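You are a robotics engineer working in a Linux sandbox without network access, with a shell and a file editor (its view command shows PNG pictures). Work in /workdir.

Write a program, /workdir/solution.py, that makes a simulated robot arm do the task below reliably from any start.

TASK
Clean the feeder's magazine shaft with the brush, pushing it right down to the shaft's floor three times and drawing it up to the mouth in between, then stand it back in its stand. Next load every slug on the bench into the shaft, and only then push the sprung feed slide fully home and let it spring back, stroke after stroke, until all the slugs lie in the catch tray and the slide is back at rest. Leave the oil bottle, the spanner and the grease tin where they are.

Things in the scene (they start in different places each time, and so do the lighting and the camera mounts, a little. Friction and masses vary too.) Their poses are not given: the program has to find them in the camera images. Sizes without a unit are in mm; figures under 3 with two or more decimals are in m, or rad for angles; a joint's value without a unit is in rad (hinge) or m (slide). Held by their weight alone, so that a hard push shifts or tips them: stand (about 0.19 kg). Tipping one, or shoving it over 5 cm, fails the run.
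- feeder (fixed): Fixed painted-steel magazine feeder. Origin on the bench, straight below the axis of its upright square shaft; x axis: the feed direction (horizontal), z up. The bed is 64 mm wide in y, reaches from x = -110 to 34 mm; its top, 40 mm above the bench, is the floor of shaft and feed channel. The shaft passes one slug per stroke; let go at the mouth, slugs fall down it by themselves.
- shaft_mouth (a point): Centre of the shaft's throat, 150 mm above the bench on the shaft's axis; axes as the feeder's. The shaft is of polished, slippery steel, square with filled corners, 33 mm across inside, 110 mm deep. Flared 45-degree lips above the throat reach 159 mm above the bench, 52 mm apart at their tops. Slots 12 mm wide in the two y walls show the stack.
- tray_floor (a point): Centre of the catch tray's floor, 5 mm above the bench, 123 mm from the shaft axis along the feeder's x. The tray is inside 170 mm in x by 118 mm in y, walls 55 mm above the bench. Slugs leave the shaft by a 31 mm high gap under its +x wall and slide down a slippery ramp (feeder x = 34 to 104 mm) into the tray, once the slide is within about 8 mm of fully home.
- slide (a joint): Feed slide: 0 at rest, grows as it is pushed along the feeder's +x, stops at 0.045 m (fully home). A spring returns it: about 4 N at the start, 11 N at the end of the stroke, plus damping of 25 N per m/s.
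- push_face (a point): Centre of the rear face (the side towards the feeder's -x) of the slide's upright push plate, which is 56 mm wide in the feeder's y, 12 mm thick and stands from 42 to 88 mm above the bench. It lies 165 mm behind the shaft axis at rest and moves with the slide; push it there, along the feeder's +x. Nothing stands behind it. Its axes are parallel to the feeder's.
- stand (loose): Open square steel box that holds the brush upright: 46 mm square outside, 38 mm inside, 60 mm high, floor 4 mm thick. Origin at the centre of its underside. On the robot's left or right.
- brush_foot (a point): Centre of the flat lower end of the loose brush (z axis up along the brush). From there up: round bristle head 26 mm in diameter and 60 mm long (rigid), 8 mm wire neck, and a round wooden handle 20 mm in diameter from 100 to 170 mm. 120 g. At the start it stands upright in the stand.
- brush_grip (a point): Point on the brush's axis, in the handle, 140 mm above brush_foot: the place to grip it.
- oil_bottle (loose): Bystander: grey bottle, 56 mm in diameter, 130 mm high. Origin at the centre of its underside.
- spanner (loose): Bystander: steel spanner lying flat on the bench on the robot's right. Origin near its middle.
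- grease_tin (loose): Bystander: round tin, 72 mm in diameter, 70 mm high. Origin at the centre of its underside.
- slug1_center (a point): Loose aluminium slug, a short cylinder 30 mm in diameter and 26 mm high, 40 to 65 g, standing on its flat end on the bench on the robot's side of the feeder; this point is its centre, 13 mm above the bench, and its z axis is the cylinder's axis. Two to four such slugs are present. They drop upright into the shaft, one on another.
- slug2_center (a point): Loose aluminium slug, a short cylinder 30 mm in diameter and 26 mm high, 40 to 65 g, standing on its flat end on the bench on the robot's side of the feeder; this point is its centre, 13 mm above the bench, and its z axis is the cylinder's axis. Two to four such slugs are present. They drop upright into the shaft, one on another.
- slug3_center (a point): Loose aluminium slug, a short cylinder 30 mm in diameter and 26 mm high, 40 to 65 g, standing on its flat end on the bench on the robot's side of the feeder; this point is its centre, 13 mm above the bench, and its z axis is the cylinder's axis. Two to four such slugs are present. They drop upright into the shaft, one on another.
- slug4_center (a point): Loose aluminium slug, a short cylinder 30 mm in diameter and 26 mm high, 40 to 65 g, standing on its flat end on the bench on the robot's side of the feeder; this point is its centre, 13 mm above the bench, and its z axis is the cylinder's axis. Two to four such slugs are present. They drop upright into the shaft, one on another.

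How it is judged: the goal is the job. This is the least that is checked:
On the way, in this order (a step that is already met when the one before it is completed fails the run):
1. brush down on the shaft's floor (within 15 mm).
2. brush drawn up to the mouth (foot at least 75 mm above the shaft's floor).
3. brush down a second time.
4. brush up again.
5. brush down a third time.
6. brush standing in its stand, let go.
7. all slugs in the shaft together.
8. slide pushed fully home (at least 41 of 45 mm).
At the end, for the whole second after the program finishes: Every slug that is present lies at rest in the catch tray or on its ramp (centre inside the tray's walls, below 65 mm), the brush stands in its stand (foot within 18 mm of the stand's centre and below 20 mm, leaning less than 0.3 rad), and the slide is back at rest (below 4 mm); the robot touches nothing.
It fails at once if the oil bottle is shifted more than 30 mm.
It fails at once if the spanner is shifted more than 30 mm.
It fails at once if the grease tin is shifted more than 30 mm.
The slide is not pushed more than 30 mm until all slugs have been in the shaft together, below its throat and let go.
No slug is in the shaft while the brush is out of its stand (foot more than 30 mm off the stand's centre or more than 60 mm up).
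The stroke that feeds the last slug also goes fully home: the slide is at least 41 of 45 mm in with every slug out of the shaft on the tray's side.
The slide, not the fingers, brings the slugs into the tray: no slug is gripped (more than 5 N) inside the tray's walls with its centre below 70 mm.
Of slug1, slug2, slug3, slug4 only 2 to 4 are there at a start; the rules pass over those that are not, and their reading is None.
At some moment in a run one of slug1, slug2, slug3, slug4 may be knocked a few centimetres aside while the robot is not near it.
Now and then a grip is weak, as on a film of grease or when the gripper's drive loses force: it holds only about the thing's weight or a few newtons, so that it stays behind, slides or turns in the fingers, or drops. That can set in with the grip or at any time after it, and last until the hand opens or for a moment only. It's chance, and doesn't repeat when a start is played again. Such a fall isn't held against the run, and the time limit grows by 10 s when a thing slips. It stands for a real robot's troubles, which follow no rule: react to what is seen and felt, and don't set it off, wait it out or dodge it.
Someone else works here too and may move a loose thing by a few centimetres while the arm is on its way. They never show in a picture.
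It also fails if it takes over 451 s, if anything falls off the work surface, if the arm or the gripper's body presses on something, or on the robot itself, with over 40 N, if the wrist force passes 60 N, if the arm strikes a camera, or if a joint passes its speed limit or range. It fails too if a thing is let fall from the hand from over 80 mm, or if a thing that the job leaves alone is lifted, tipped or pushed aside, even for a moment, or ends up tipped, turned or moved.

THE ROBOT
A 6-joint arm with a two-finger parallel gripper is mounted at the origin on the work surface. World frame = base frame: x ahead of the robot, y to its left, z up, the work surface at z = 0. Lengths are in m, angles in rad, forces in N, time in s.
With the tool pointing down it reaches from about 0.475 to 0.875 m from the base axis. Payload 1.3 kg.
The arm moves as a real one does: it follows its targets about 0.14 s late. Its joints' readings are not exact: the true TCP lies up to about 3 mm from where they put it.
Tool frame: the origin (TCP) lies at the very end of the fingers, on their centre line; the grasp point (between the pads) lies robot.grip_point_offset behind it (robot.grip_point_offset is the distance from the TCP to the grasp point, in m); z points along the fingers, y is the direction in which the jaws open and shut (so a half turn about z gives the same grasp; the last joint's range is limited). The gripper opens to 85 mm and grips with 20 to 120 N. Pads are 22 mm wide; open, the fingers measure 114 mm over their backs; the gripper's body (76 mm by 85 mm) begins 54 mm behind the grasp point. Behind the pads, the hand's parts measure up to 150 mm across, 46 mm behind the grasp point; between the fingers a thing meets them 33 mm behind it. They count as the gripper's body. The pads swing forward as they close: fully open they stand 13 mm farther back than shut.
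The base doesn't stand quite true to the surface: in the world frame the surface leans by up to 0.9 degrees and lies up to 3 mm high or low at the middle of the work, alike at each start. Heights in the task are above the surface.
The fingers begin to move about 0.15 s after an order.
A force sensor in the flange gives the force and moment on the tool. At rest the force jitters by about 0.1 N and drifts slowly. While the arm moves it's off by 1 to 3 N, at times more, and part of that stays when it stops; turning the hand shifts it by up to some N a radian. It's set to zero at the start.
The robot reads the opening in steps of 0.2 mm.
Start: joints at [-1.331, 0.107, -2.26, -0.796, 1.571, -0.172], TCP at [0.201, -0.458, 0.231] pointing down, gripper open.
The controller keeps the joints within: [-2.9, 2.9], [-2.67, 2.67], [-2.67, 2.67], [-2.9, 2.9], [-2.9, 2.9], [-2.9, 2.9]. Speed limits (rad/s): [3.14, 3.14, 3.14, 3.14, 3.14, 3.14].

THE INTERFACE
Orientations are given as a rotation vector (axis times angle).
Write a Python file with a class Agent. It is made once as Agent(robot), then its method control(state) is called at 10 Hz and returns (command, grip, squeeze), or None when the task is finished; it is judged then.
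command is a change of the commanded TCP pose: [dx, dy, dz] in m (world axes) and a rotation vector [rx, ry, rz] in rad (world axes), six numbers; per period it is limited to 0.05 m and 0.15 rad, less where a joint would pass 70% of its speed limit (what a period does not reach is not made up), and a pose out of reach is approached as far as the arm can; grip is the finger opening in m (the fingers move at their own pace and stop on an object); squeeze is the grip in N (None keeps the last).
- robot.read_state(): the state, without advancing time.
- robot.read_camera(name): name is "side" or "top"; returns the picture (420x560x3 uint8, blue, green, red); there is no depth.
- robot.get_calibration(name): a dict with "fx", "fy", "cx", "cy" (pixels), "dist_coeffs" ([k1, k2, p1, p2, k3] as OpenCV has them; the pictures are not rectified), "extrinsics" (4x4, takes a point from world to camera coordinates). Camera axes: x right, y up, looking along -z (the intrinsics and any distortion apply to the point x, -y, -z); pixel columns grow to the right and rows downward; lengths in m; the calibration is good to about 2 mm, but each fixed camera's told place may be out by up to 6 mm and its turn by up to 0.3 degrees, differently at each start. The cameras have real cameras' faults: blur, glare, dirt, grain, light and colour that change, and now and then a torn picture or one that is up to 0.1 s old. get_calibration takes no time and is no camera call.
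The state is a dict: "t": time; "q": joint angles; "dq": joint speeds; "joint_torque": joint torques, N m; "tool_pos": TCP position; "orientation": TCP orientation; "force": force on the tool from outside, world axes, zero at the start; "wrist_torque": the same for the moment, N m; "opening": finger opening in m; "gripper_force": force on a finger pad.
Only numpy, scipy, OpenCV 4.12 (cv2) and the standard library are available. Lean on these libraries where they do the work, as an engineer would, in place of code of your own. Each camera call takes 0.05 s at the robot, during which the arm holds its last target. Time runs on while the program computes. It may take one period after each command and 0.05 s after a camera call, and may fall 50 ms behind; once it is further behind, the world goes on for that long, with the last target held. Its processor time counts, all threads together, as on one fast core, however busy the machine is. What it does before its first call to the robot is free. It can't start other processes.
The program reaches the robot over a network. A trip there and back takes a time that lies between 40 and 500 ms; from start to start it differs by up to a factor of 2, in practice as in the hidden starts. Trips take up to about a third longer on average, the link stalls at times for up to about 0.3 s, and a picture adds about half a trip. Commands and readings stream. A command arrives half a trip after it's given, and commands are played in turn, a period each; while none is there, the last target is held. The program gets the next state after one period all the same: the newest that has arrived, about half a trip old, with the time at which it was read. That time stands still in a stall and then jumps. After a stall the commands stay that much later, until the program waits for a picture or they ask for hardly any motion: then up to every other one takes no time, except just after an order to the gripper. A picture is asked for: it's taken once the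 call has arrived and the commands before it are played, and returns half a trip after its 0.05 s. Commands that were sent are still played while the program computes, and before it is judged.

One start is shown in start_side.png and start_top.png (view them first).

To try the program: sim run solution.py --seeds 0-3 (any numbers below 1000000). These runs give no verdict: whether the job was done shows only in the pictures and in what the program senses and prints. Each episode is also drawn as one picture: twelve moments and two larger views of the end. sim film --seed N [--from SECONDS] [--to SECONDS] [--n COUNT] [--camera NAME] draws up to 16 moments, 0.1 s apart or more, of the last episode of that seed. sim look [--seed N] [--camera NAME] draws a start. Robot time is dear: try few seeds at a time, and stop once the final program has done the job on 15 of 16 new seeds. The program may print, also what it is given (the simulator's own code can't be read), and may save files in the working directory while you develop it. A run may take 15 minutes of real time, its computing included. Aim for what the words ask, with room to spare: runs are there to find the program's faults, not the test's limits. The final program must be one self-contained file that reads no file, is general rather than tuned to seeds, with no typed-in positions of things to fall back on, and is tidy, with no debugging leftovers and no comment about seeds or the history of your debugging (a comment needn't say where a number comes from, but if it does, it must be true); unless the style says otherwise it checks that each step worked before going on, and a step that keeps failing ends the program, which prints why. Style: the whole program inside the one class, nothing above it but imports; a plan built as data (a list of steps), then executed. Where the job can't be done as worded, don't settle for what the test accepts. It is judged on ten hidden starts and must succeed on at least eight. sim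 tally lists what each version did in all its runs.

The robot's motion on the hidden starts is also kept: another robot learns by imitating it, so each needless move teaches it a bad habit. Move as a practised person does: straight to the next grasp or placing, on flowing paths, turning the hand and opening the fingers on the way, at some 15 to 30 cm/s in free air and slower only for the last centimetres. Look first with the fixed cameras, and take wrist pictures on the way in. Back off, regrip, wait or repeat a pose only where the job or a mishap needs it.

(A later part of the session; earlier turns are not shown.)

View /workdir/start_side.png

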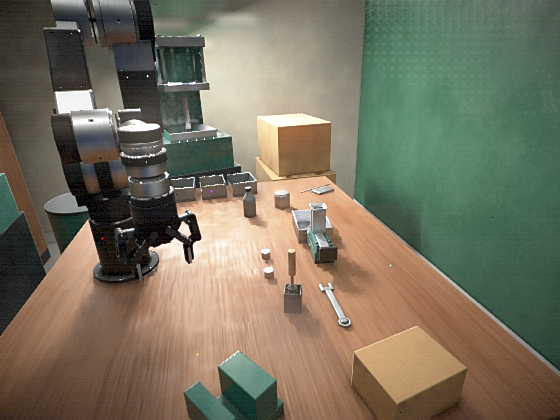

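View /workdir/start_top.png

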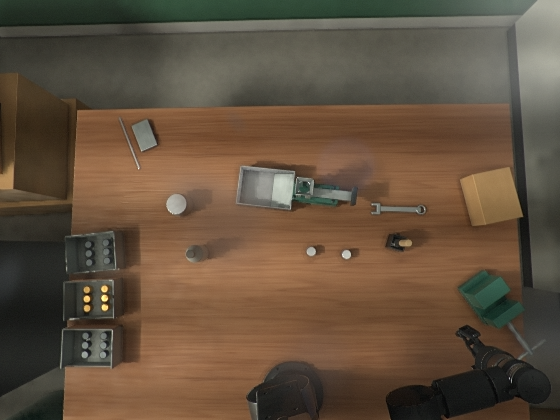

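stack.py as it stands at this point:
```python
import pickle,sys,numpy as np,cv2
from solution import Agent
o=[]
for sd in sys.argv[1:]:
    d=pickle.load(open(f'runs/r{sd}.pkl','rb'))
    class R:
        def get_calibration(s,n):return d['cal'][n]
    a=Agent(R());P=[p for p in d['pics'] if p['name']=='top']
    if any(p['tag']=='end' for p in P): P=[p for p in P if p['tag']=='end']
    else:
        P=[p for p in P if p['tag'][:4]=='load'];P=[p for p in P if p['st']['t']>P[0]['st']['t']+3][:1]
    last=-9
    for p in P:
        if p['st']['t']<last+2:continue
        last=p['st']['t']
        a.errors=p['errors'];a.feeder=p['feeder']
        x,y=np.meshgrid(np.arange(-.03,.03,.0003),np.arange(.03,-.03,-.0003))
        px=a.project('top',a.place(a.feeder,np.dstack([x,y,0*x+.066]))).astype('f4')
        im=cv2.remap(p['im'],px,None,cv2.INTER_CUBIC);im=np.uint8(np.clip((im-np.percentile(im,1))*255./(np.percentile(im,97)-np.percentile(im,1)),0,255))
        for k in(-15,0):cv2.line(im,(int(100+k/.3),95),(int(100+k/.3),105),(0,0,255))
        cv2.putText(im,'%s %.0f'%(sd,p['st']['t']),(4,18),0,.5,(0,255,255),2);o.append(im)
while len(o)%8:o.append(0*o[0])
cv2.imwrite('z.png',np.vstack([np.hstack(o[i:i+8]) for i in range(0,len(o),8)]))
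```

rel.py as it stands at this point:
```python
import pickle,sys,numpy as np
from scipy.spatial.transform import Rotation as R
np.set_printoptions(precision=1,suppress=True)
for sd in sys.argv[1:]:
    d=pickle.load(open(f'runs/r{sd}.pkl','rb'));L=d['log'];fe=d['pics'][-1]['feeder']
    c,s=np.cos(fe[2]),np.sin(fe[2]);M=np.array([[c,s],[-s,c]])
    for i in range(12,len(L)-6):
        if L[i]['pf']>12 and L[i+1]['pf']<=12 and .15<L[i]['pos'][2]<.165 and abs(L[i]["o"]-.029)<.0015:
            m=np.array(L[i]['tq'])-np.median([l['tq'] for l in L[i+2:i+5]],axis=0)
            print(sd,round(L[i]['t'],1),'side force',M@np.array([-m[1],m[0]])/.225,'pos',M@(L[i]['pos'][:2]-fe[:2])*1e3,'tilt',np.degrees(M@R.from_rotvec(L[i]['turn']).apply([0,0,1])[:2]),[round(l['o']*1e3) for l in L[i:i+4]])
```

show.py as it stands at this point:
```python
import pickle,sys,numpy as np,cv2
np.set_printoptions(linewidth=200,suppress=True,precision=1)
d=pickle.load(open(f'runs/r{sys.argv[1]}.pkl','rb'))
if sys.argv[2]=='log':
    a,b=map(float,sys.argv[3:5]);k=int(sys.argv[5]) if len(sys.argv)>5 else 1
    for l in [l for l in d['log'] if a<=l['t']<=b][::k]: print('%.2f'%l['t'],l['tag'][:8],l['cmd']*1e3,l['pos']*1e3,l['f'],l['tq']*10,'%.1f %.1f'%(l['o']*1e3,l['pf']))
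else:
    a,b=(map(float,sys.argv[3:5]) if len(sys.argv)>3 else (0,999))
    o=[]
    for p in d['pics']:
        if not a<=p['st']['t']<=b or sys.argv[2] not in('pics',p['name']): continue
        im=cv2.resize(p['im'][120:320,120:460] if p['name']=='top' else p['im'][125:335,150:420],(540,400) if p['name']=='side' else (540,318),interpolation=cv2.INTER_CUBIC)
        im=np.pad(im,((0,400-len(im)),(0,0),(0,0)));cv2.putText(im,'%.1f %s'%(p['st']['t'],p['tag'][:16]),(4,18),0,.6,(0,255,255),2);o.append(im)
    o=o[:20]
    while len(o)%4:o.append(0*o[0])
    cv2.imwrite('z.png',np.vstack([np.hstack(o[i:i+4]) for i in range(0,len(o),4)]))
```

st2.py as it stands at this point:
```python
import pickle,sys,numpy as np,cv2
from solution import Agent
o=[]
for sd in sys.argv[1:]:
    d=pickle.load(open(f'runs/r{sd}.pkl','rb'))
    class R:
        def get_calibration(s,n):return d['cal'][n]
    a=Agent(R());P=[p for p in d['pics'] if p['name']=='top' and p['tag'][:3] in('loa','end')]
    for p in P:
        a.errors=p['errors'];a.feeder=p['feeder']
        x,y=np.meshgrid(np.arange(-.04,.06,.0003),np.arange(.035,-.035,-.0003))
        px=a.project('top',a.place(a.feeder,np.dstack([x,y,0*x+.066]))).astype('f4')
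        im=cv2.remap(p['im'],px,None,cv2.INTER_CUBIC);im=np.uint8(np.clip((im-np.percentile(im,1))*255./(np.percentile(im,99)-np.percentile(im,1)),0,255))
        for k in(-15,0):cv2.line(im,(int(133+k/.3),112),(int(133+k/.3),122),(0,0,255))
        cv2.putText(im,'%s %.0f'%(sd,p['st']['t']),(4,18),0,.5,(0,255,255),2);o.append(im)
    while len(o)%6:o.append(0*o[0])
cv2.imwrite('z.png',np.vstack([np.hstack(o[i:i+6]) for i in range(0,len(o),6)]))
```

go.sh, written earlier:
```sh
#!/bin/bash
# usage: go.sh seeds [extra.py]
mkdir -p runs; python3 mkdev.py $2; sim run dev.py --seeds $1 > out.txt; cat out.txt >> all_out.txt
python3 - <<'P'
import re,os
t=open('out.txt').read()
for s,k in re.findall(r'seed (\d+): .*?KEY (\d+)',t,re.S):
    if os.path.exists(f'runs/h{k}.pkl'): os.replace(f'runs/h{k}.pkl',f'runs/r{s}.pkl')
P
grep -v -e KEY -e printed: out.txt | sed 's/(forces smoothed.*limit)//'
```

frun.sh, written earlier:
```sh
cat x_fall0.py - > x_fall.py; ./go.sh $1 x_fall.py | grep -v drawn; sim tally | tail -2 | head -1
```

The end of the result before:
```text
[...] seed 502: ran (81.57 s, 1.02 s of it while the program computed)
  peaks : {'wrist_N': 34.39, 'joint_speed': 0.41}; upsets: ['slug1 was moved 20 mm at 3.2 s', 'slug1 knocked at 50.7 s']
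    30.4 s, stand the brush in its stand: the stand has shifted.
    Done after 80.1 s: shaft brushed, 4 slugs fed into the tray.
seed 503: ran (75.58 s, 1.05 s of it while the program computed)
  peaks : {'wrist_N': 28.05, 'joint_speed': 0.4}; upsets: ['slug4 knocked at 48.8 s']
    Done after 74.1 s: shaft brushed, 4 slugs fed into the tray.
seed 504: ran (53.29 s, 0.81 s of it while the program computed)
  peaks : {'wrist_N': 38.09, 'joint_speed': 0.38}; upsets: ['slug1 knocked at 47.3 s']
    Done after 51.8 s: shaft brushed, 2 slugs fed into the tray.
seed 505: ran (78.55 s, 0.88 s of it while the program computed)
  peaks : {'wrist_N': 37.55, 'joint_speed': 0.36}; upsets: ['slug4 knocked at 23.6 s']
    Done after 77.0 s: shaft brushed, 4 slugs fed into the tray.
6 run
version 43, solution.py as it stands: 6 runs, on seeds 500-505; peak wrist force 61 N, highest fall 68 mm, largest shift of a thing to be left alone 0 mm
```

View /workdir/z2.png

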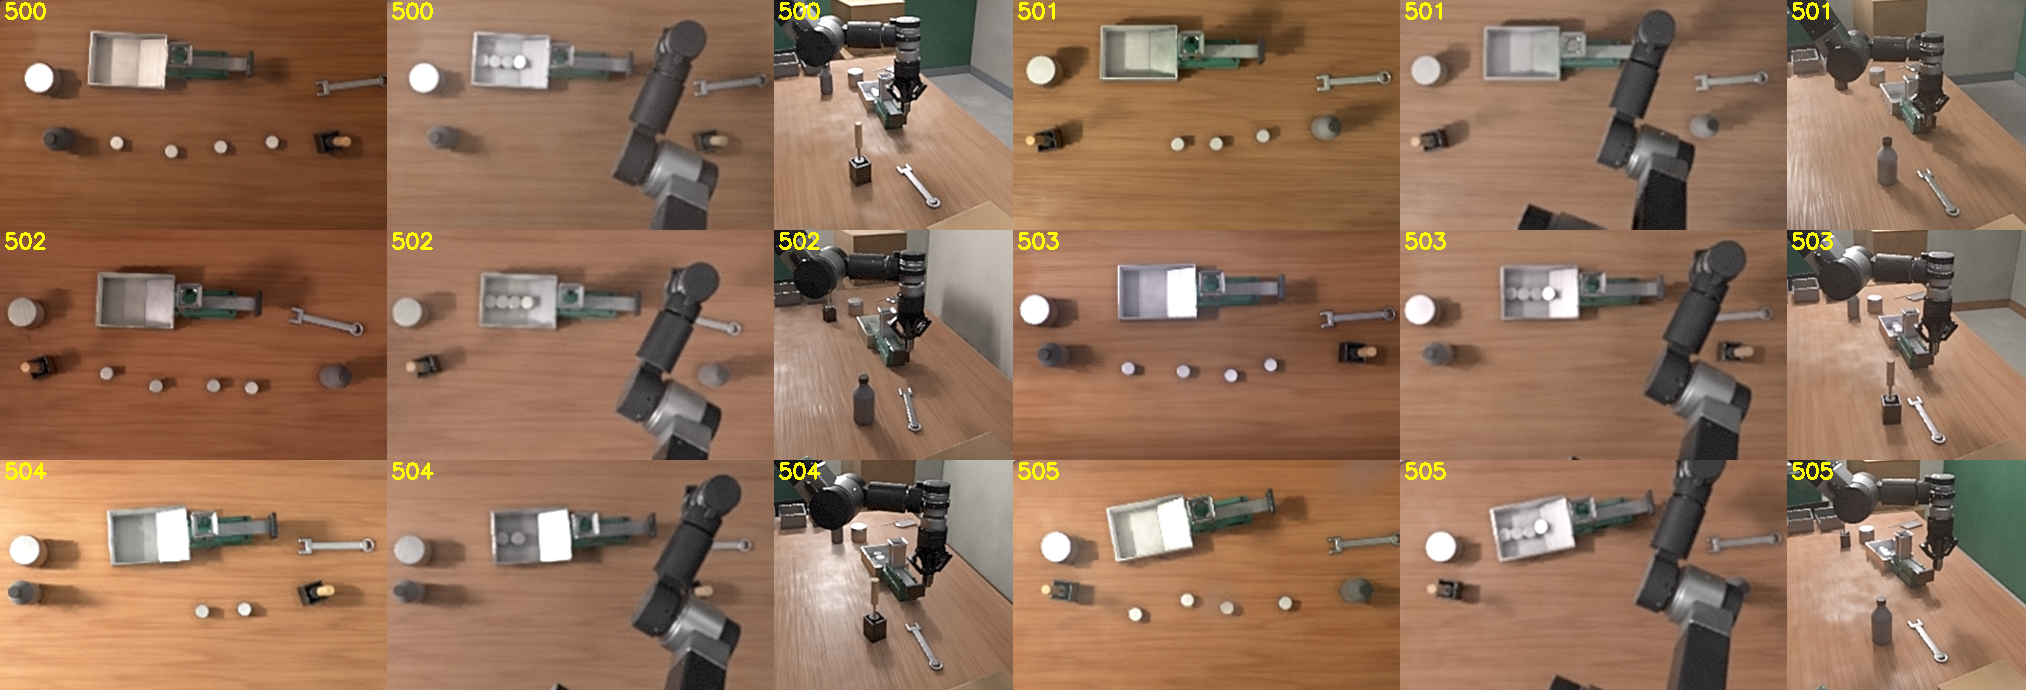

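```bash
cd /workdir && cat > x_h.py <<'E'
    def seat(s,c,r,t):
        yield from Logged.seat(s,c,r,t)
    def load_slug(s):
        if s.lost_at is not None: yield from s.account_for_slug()
        s.loaded=1;yield from s.take_slug();s.loaded=0
        yield from s.seat(s.mouth(),s.THROAT,s.upright())
        yield from s.move([(s.target-.0045*s.forward(),.02,0)]);yield from s.pause(4);s.let_go(.056);yield from s.pause(4)
    def push(s):
        at=lambda d:s.on_feeder(s.PUSH_FACE-s.HALF_FINGER+d,0,.066)
        c=s.calm_load();r=lambda:(c-s.load)[:3]@s.forward();dep=lambda:(s.position-at(0))@s.forward()
        for k in range(4):
            P=[]
            def st():P.append((round(float(dep()*1e3),1),round(float(r()),1)));return r()>10.5
            j=yield from s.move([(at(-.001),.05,0),(at(.026),.007,0)],st)
            if not j and k==0 and max(f for d,f in P)<9.5:
                yield from s.move([(at(.051),.05,0)]);yield from s.pause(2);yield from s.move([(at(-.02),.1,0)]);print('free',max(f for d,f in P));return
            for i in range(8):st();yield from s.pause(1)
            print(s.time,j,[p for p in P if p[0]>-1][::2])
            yield from s.move([(at(-.012),.06,0)]);s.tag='end';yield from s.look_at_rest()
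            if not j: break
        if j: raise SystemError
        yield from s.move([(at(.051),.05,0)]);yield from s.pause(2);yield from s.move([(at(-.02),.1,0)])
E
bash frun.sh 409,501,410,406 < x_h.py; python3 stack.py 409 501 410 406
```

View /workdir/z.png

```text
seed 409: ran (40.58 s, 0.69 s of it while the program computed)
  peaks : {'wrist_N': 19.88, 'joint_speed': 0.37}
    free 8.8
    free 7.9
    Done after 38.9 s: shaft brushed, 0 slugs fed into the tray.
seed 501: ran (59.13 s, 0.72 s of it while the program computed)
  peaks : {'wrist_N': 15.56, 'joint_speed': 0.36}; upsets: ['slug3 knocked at 11.9 s']
    free 8.2
    free 8.1
    free 8.8
    Done after 57.4 s: shaft brushed, 0 slugs fed into the tray.
seed 410: ran (78.62 s, 0.77 s of it while the program computed)
  peaks : {'wrist_N': 15.35, 'joint_speed': 0.35}; upsets: ['slug1 knocked at 55.1 s']
    free 9.2
    free 8.9
    free 8.3
    61.4 s, get: it has slipped out of the fingers.
    free 8.1
    Done after 76.9 s: shaft brushed, 0 slugs fed into the tray.
seed 406: ran (77.72 s, 0.89 s of it while the program computed)
  peaks : {'wrist_N': 14.9, 'joint_speed': 0.42}; upsets: ['slug4 knocked at 22.4 s']
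    free 8.0
    free 8.1
    43.4 s, get: it has slipped out of the fingers.
    free 8.5
    free 8.9
    Done after 76.1 s: shaft brushed, 0 slugs fed into the tray.
4 run
version 43, solution.py as it stands: 6 runs, on seeds 500-505; peak wrist force 61 N, highest fall 68 mm, largest shift of a thing to be left alone 0 mm
```

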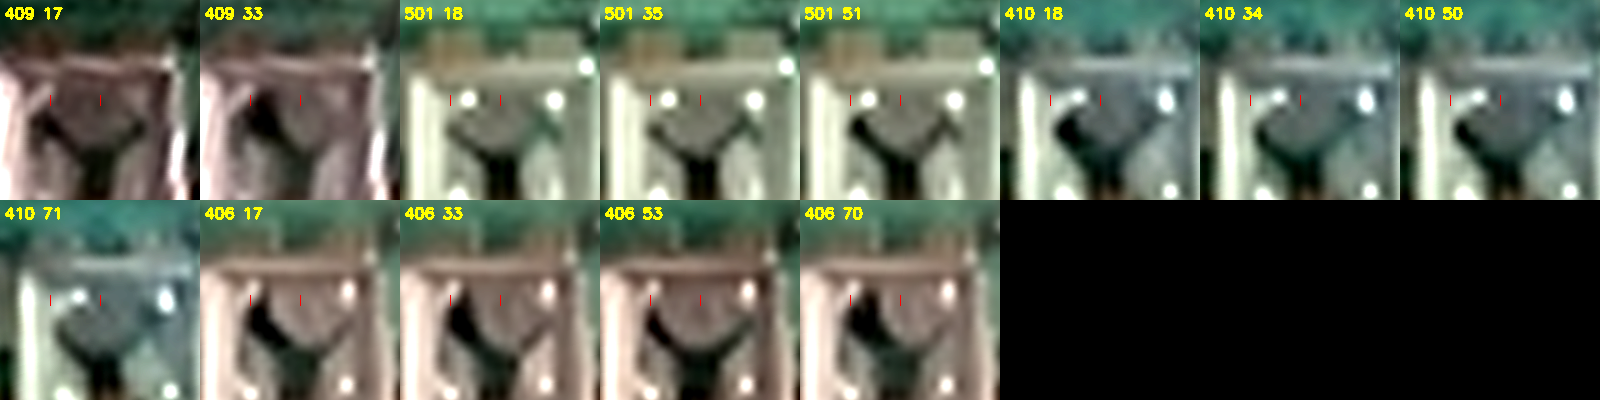

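```bash
cd /workdir && cat > x_j4.py <<'E'
class Agent(Logged):
    def stroke(s):
        at=lambda d:s.on_feeder(s.PUSH_FACE-s.HALF_FINGER+d,0,.066)
        if not s.extra_strokes:
          s.extra_strokes=1;s.grip=0
          yield from s.travel(at(-.012),turn=s.upright());yield from s.pause(5)
          c=s.calm_load();r=lambda:(c-s.load)[:3]@s.forward();dep=lambda:(s.position-at(0))@s.forward()
          for k in range(4):
            P=[]
            def st():P.append((round(float(dep()*1e3),1),round(float(r()),1)));return r()>10.5
            j=yield from s.move([(at(-.001),.05,0),(at(.026),.007,0)],st)
            if not j and k==0 and max(f for d,f in P)<9.8:print('free');raise SystemError
            for i in range(8):st();yield from s.pause(1)
            print(s.time,j,[p for p in P if p[0]>-1][::2])
            yield from s.move([(at(-.012),.06,0)]);s.tag='end';yield from s.look_at_rest()
            if not j: break
        raise SystemError
E
./go.sh 501,504,505,502 x_j4.py | grep -v drawn; python3 rel.py 501 504 505 502; python3 plot.py 501,504,505 0 70 f;python3 show.py 502 top 26 33; cp z.png z2.png; python3 plot.py 501,504,505,502 0 70 f; python3 show.py 501 log 37 42 1
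```

View /workdir/z.png

```text
seed 501: ran (68.71 s, 0.76 s of it while the program computed)
  peaks : {'wrist_N': 12.21, 'joint_speed': 0.36}; upsets: ['slug3 knocked at 11.9 s']
    9.3 s, bring the brush to the shaft: it has slipped out of the fingers.
    free
seed 504: ran (73.2 s, 0.82 s of it while the program computed)
  peaks : {'wrist_N': 26.16, 'joint_speed': 0.38}; upsets: ['slug1 knocked at 47.3 s']
    16.5 s, scrub the shaft: the brush gives way in the fingers.
    57.8083 True [(-0.3, 5.3), (1.1, 5.7), (2.4, 6.1), (3.4, 7.7), (3.6, 10.5), (3.7, 12.1), (3.9, 15.6), (4.0, 18.8), (4.0, 18.8)]
    61.9417 True [(-0.2, 5.6), (1.1, 5.6), (2.5, 5.6), (3.6, 6.7), (4.0, 9.2), (4.1, 11.2), (4.3, 14.2), (4.4, 17.5), (4.5, 18.8)]
    66.1417 True [(-0.7, 5.6), (0.6, 5.8), (1.4, 5.7), (3.4, 6.1), (4.0, 8.5), (4.3, 11.8), (4.4, 13.3), (4.5, 16.6), (4.7, 19.7), (4.7, 20.4)]
    70.3083 True [(-0.5, 5.5), (0.9, 6.2), (2.3, 6.0), (3.6, 6.2), (4.2, 8.6), (4.4, 10.7), (4.6, 13.4), (4.7, 17.1), (4.8, 18.3)]
seed 505: ran (71.67 s, 0.91 s of it while the program computed)
  peaks : {'wrist_N': 12.2, 'joint_speed': 0.36}; upsets: ['slug4 knocked at 23.6 s']
    free
seed 502: ran (86.98 s, 1.01 s of it while the program computed)
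  peaks : {'wrist_N': 26.89, 'joint_speed': 0.41}; upsets: ['slug1 was moved 20 mm at 3.2 s', 'slug1 knocked at 50.8 s']
    30.4 s, stand the brush in its stand: the stand has shifted.
    71.9167 True [(-0.8, 5.7), (0.4, 6.1), (1.8, 6.4), (3.0, 6.4), (3.5, 9.6), (3.6, 11.2), (3.8, 14.0), (3.9, 16.7), (4.0, 17.8)]
    75.9917 True [(-0.7, 5.4), (0.4, 5.6), (1.6, 5.6), (2.9, 5.8), (3.5, 9.5), (3.7, 11.7), (3.8, 13.7), (3.9, 16.6), (4.0, 19.0), (4.0, 18.9)]
    80.0667 True [(-0.3, 5.2), (0.9, 5.9), (2.3, 6.1), (3.3, 7.6), (3.6, 10.5), (3.7, 11.8), (3.8, 14.7), (3.9, 17.5), (4.0, 18.6)]
    84.1417 True [(-0.3, 5.5), (0.9, 5.8), (2.1, 6.0), (3.3, 7.2), (3.6, 10.3), (3.6, 12.0), (3.8, 14.8), (4.0, 18.4), (4.0, 19.0)]
4 run
501 45.6 side force [0.2 2.5] pos [ 0.2 -2.3] tilt [-0.  0.] [28, 31, 31, 31]
501 53.1 side force [0.2 1.6] pos [-0.2 -2.9] tilt [-0.  0.] [29, 31, 31, 31]
504 45.8 side force [0.  0.6] pos [ 0.7 -0. ] tilt [0. 0.] [28, 31, 31, 31]
504 53.2 side force [0.1 0.9] pos [ 1.  -0.2] tilt [ 0. -0.] [29, 31, 31, 31]
505 40.6 side force [0.1 0.8] pos [ 0.3 -1.1] tilt [-0.  0.] [28, 31, 31, 31]
505 48.1 side force [0.2 1.2] pos [-0.2 -1.1] tilt [-0. -0.] [29, 31, 31, 31]
505 55.8 side force [0.2 1. ] pos [-0.1 -1.1] tilt [-0. -0.] [29, 31, 31, 31]
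505 63.8 side force [0.2 0.9] pos [ 0.6 -1.1] tilt [-0. -0.] [29, 31, 31, 31]
502 46.0 side force [-0.   0.2] pos [0.4 0.2] tilt [-0.  0.] [28, 31, 31, 31]
502 53.0 side force [-0.   0.3] pos [-0.3  0. ] tilt [0. 0.] [29, 31, 31, 31]
502 60.2 side force [0.1 0.3] pos [0.4 0. ] tilt [-0.  0.] [29, 31, 31, 31]
502 67.3 side force [0.  0.2] pos [0.6 0. ] tilt [-0. -0.] [29, 31, 31, 31]
37.48 load a s [435.9 343.5 137.9] [435.9 343.6 134.6] [-1.6  0.7  0.6] [ 0.6 -1.1  0.2] 56.1 0.0
37.65 load a s [436.4 341.4 146.4] [435.8 343.6 134.5] [-1.3  0.6  0.6] [ 0.3 -0.1  0.1] 56.1 0.0
37.76 load a s [438.1 333.9 148.7] [435.8 343.6 134.5] [-1.7  0.9  0.5] [0.3 0.  0.1] 56.1 0.0
37.86 load a s [440.9 321.5 142.9] [435.8 343.6 134.5] [-1.4  0.8  0.8] [ 0.3 -0.   0.1] 56.1 0.0
37.94 load a s [445.  303.7 133.4] [435.8 343.6 134.4] [-1.5  0.9  0.2] [ 0.2 -0.   0.2] 56.1 0.0
38.06 load a s [450.2 281.  121.3] [435.8 343.6 134.4] [-1.2  1.   0.4] [0.3 0.  0.1] 56.1 0.0
38.16 load a s [455.5 257.7 108.8] [435.2 343.1 134.2] [-1.4  0.8 -0. ] [ 0.2 -0.1  0.1] 56.1 0.0
38.26 load a s [460.8 234.4  96.4] [434.  342.2 137.8] [-1.7  0.1 -0.2] [0.3 0.3 0.1] 56.1 0.0
38.34 load a s [466.1 211.1  84. ] [435.8 341.2 144.8] [-1.3  1.2  0.2] [0.8 0.2 0.1] 56.1 0.0
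38.46 load a s [470.6 191.5  73.5] [439.4 333.5 148.6] [-1.7  1.9  2. ] [ 0.9 -0.1  0.3] 56.1 0.0
38.53 load a s [473.8 177.4  66. ] [440.8 323.5 144.2] [-2.1  2.1  0.3] [0.6 0.4 0.2] 56.1 0.0
38.66 load a s [475.8 169.   61.5] [446.  301.5 132.8] [-1.8  1.2  0.5] [0.6 0.1 0.2] 56.1 0.0
38.75 load a s [476.4 166.2  60. ] [450.6 281.3 121.8] [-1.2  1.6  0.4] [ 0.5 -0.   0.3] 56.1 0.0
39.60 load a s [476.4 163.7  58.9] [476.6 166.9  60.4] [-1.9  1.7  0.5] [ 0.3 -0.1  0.2] 56.1 0.0
39.69 load a s [476.4 156.2  55.6] [476.5 166.9  60.4] [-2.   1.4  0.5] [0.3 0.  0.2] 56.1 0.0
39.80 load a s [476.5 143.7  50.2] [476.3 166.8  60.1] [-1.8  1.3  0.1] [ 0.4 -0.1  0.3] 56.1 0.0
39.90 load a s [476.5 127.2  43.1] [476.2 166.6  59.9] [-1.7  1.4  0.8] [ 0.3 -0.1  0.2] 56.1 0.0
39.99 load a s [476.6 114.3  37.4] [476.2 166.5  59.8] [-1.4  1.1  0.5] [0.3 0.  0.2] 56.1 0.0
40.08 load a s [476.6 107.2  32.1] [476.2 166.4  59.7] [-1.5  1.2  0.5] [ 0.3 -0.   0.3] 56.1 0.0
40.20 load a s [476.6 106.4  24.7] [476.4 165.7  59.5] [-1.7  1.4  0.8] [ 0.4 -0.1  0.2] 56.1 0.0
40.30 load a s [476.6 106.4  22. ] [476.6 162.5  58.3] [-1.1  2.3  0.7] [ 0.7 -0.1  0.2] 56.1 0.0
40.39 load a s [476.6 106.4  22. ] [476.7 155.5  55.3] [-0.4  3.3  1.1] [ 0.9 -0.1  0.2] 56.1 0.0
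40.50 load a s [476.6 106.4  22. ] [476.7 141.7  49.2] [-0.3  1.6 -0.2] [ 0.6 -0.1  0.3] 56.1 0.0
40.58 load a s [476.6 106.4  22. ] [476.5 130.   43.8] [-2.   0.6 -0. ] [ 0.  -0.1  0.3] 56.1 0.0
40.70 load a s [476.6 106.4  22. ] [476.3 114.2  36.2] [-1.3  1.1 -0.6] [-0.2 -0.1  0.3] 56.1 0.0
40.79 load a s [476.6 106.4  22. ] [476.8 108.2  31.3] [-1.2 -0.1  0.6] [-0.2 -0.3  0.3] 56.1 0.0
40.89 load a s [476.6 106.4  22. ] [475.1 106.6  24.4] [-1.5  0.2  0. ] [0.  0.  0.2] 56.1 0.0
40.99 load a s [476.6 106.4  22. ] [475.1 106.7  21.3] [-1.5  0.8  0.5] [ 0.4 -0.1  0.3] 56.1 0.0
41.10 load a s [476.6 106.4  22. ] [476.1 106.7  21.6] [-1.3  0.6  0.6] [ 0.3 -0.1  0.1] 45.2 0.0
41.20 load a s [476.6 106.4  22. ] [476.4 106.7  21.8] [-1.6  0.3  0.4] [ 0.1 -0.1  0.1] 30.3 0.0
41.29 load a s [476.6 106.4  25.2] [476.6 106.8  22. ] [-1.4  0.1  2.6] [ 0.4 -0.8  0.1] 28.0 19.9
41.40 load a s [476.6 106.4  34.8] [476.6 106.7  22. ] [-1.5  0.2  2.1] [ 0.3 -0.4 -0. ] 28.0 19.8
41.50 load a s [476.9 106.3  50.7] [476.6 106.7  22. ] [-1.3  0.4  1.9] [ 0.3 -0.4  0.1] 28.0 19.8
41.60 load a s [480.  104.7  72.7] [476.6 106.7  22. ] [-1.8  0.7  2.2] [ 1.  -0.1  0.1] 28.0 19.8
41.69 load a s [489.  100.3  97.3] [476.6 106.7  22. ] [-1.6  0.6  2.5] [0.9 0.2 0. ] 28.0 19.8
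41.80 load a s [503.7  93.1 118.3] [476.7 106.6  22. ] [-1.7  0.6  2.4] [ 1.   0.3 -0. ] 28.0 19.8
41.90 load a s [522.5  83.9 134.9] [476.5 106.4  22.1] [-1.4  0.6  0.2] [ 0.2 -0.1  0.1] 28.0 19.8
42.00 load a s [542.6  73.9 149.3] [475.7 106.3  25.1] [-0.6 -0.2 -1.1] [0.2 0.1 0.2] 28.0 19.8
```

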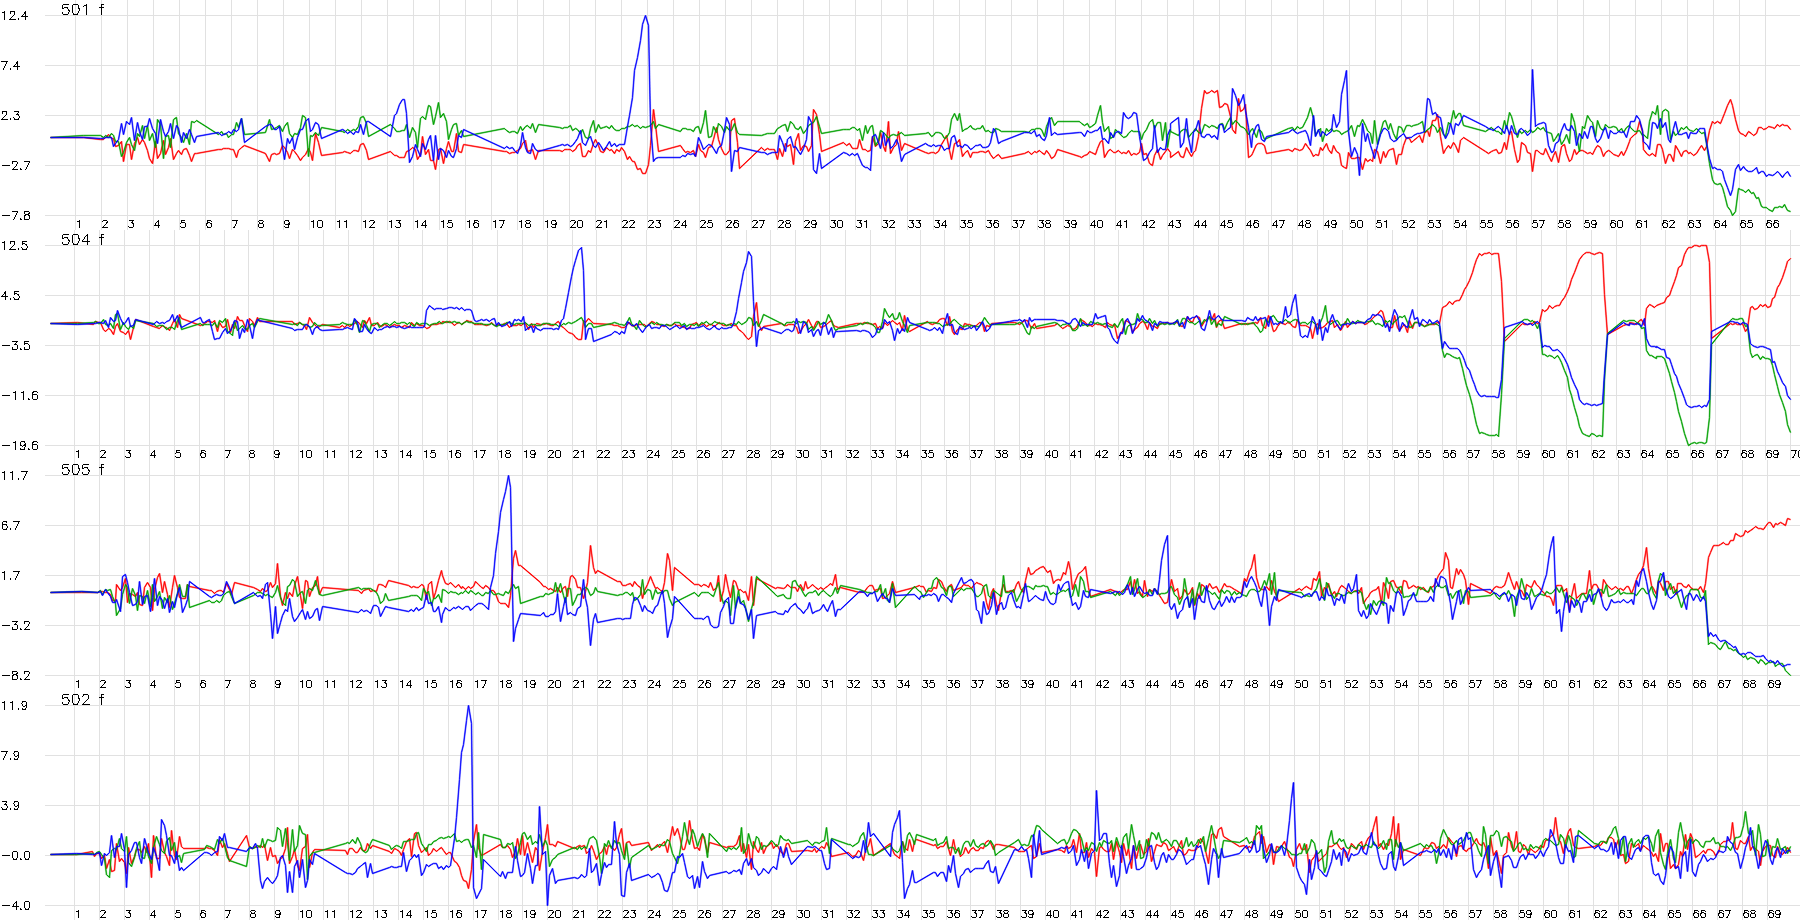

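```bash
cd /workdir && python3 st2.py 501 502 504 505
```

View /workdir/z.png

View /workdir/z2.png

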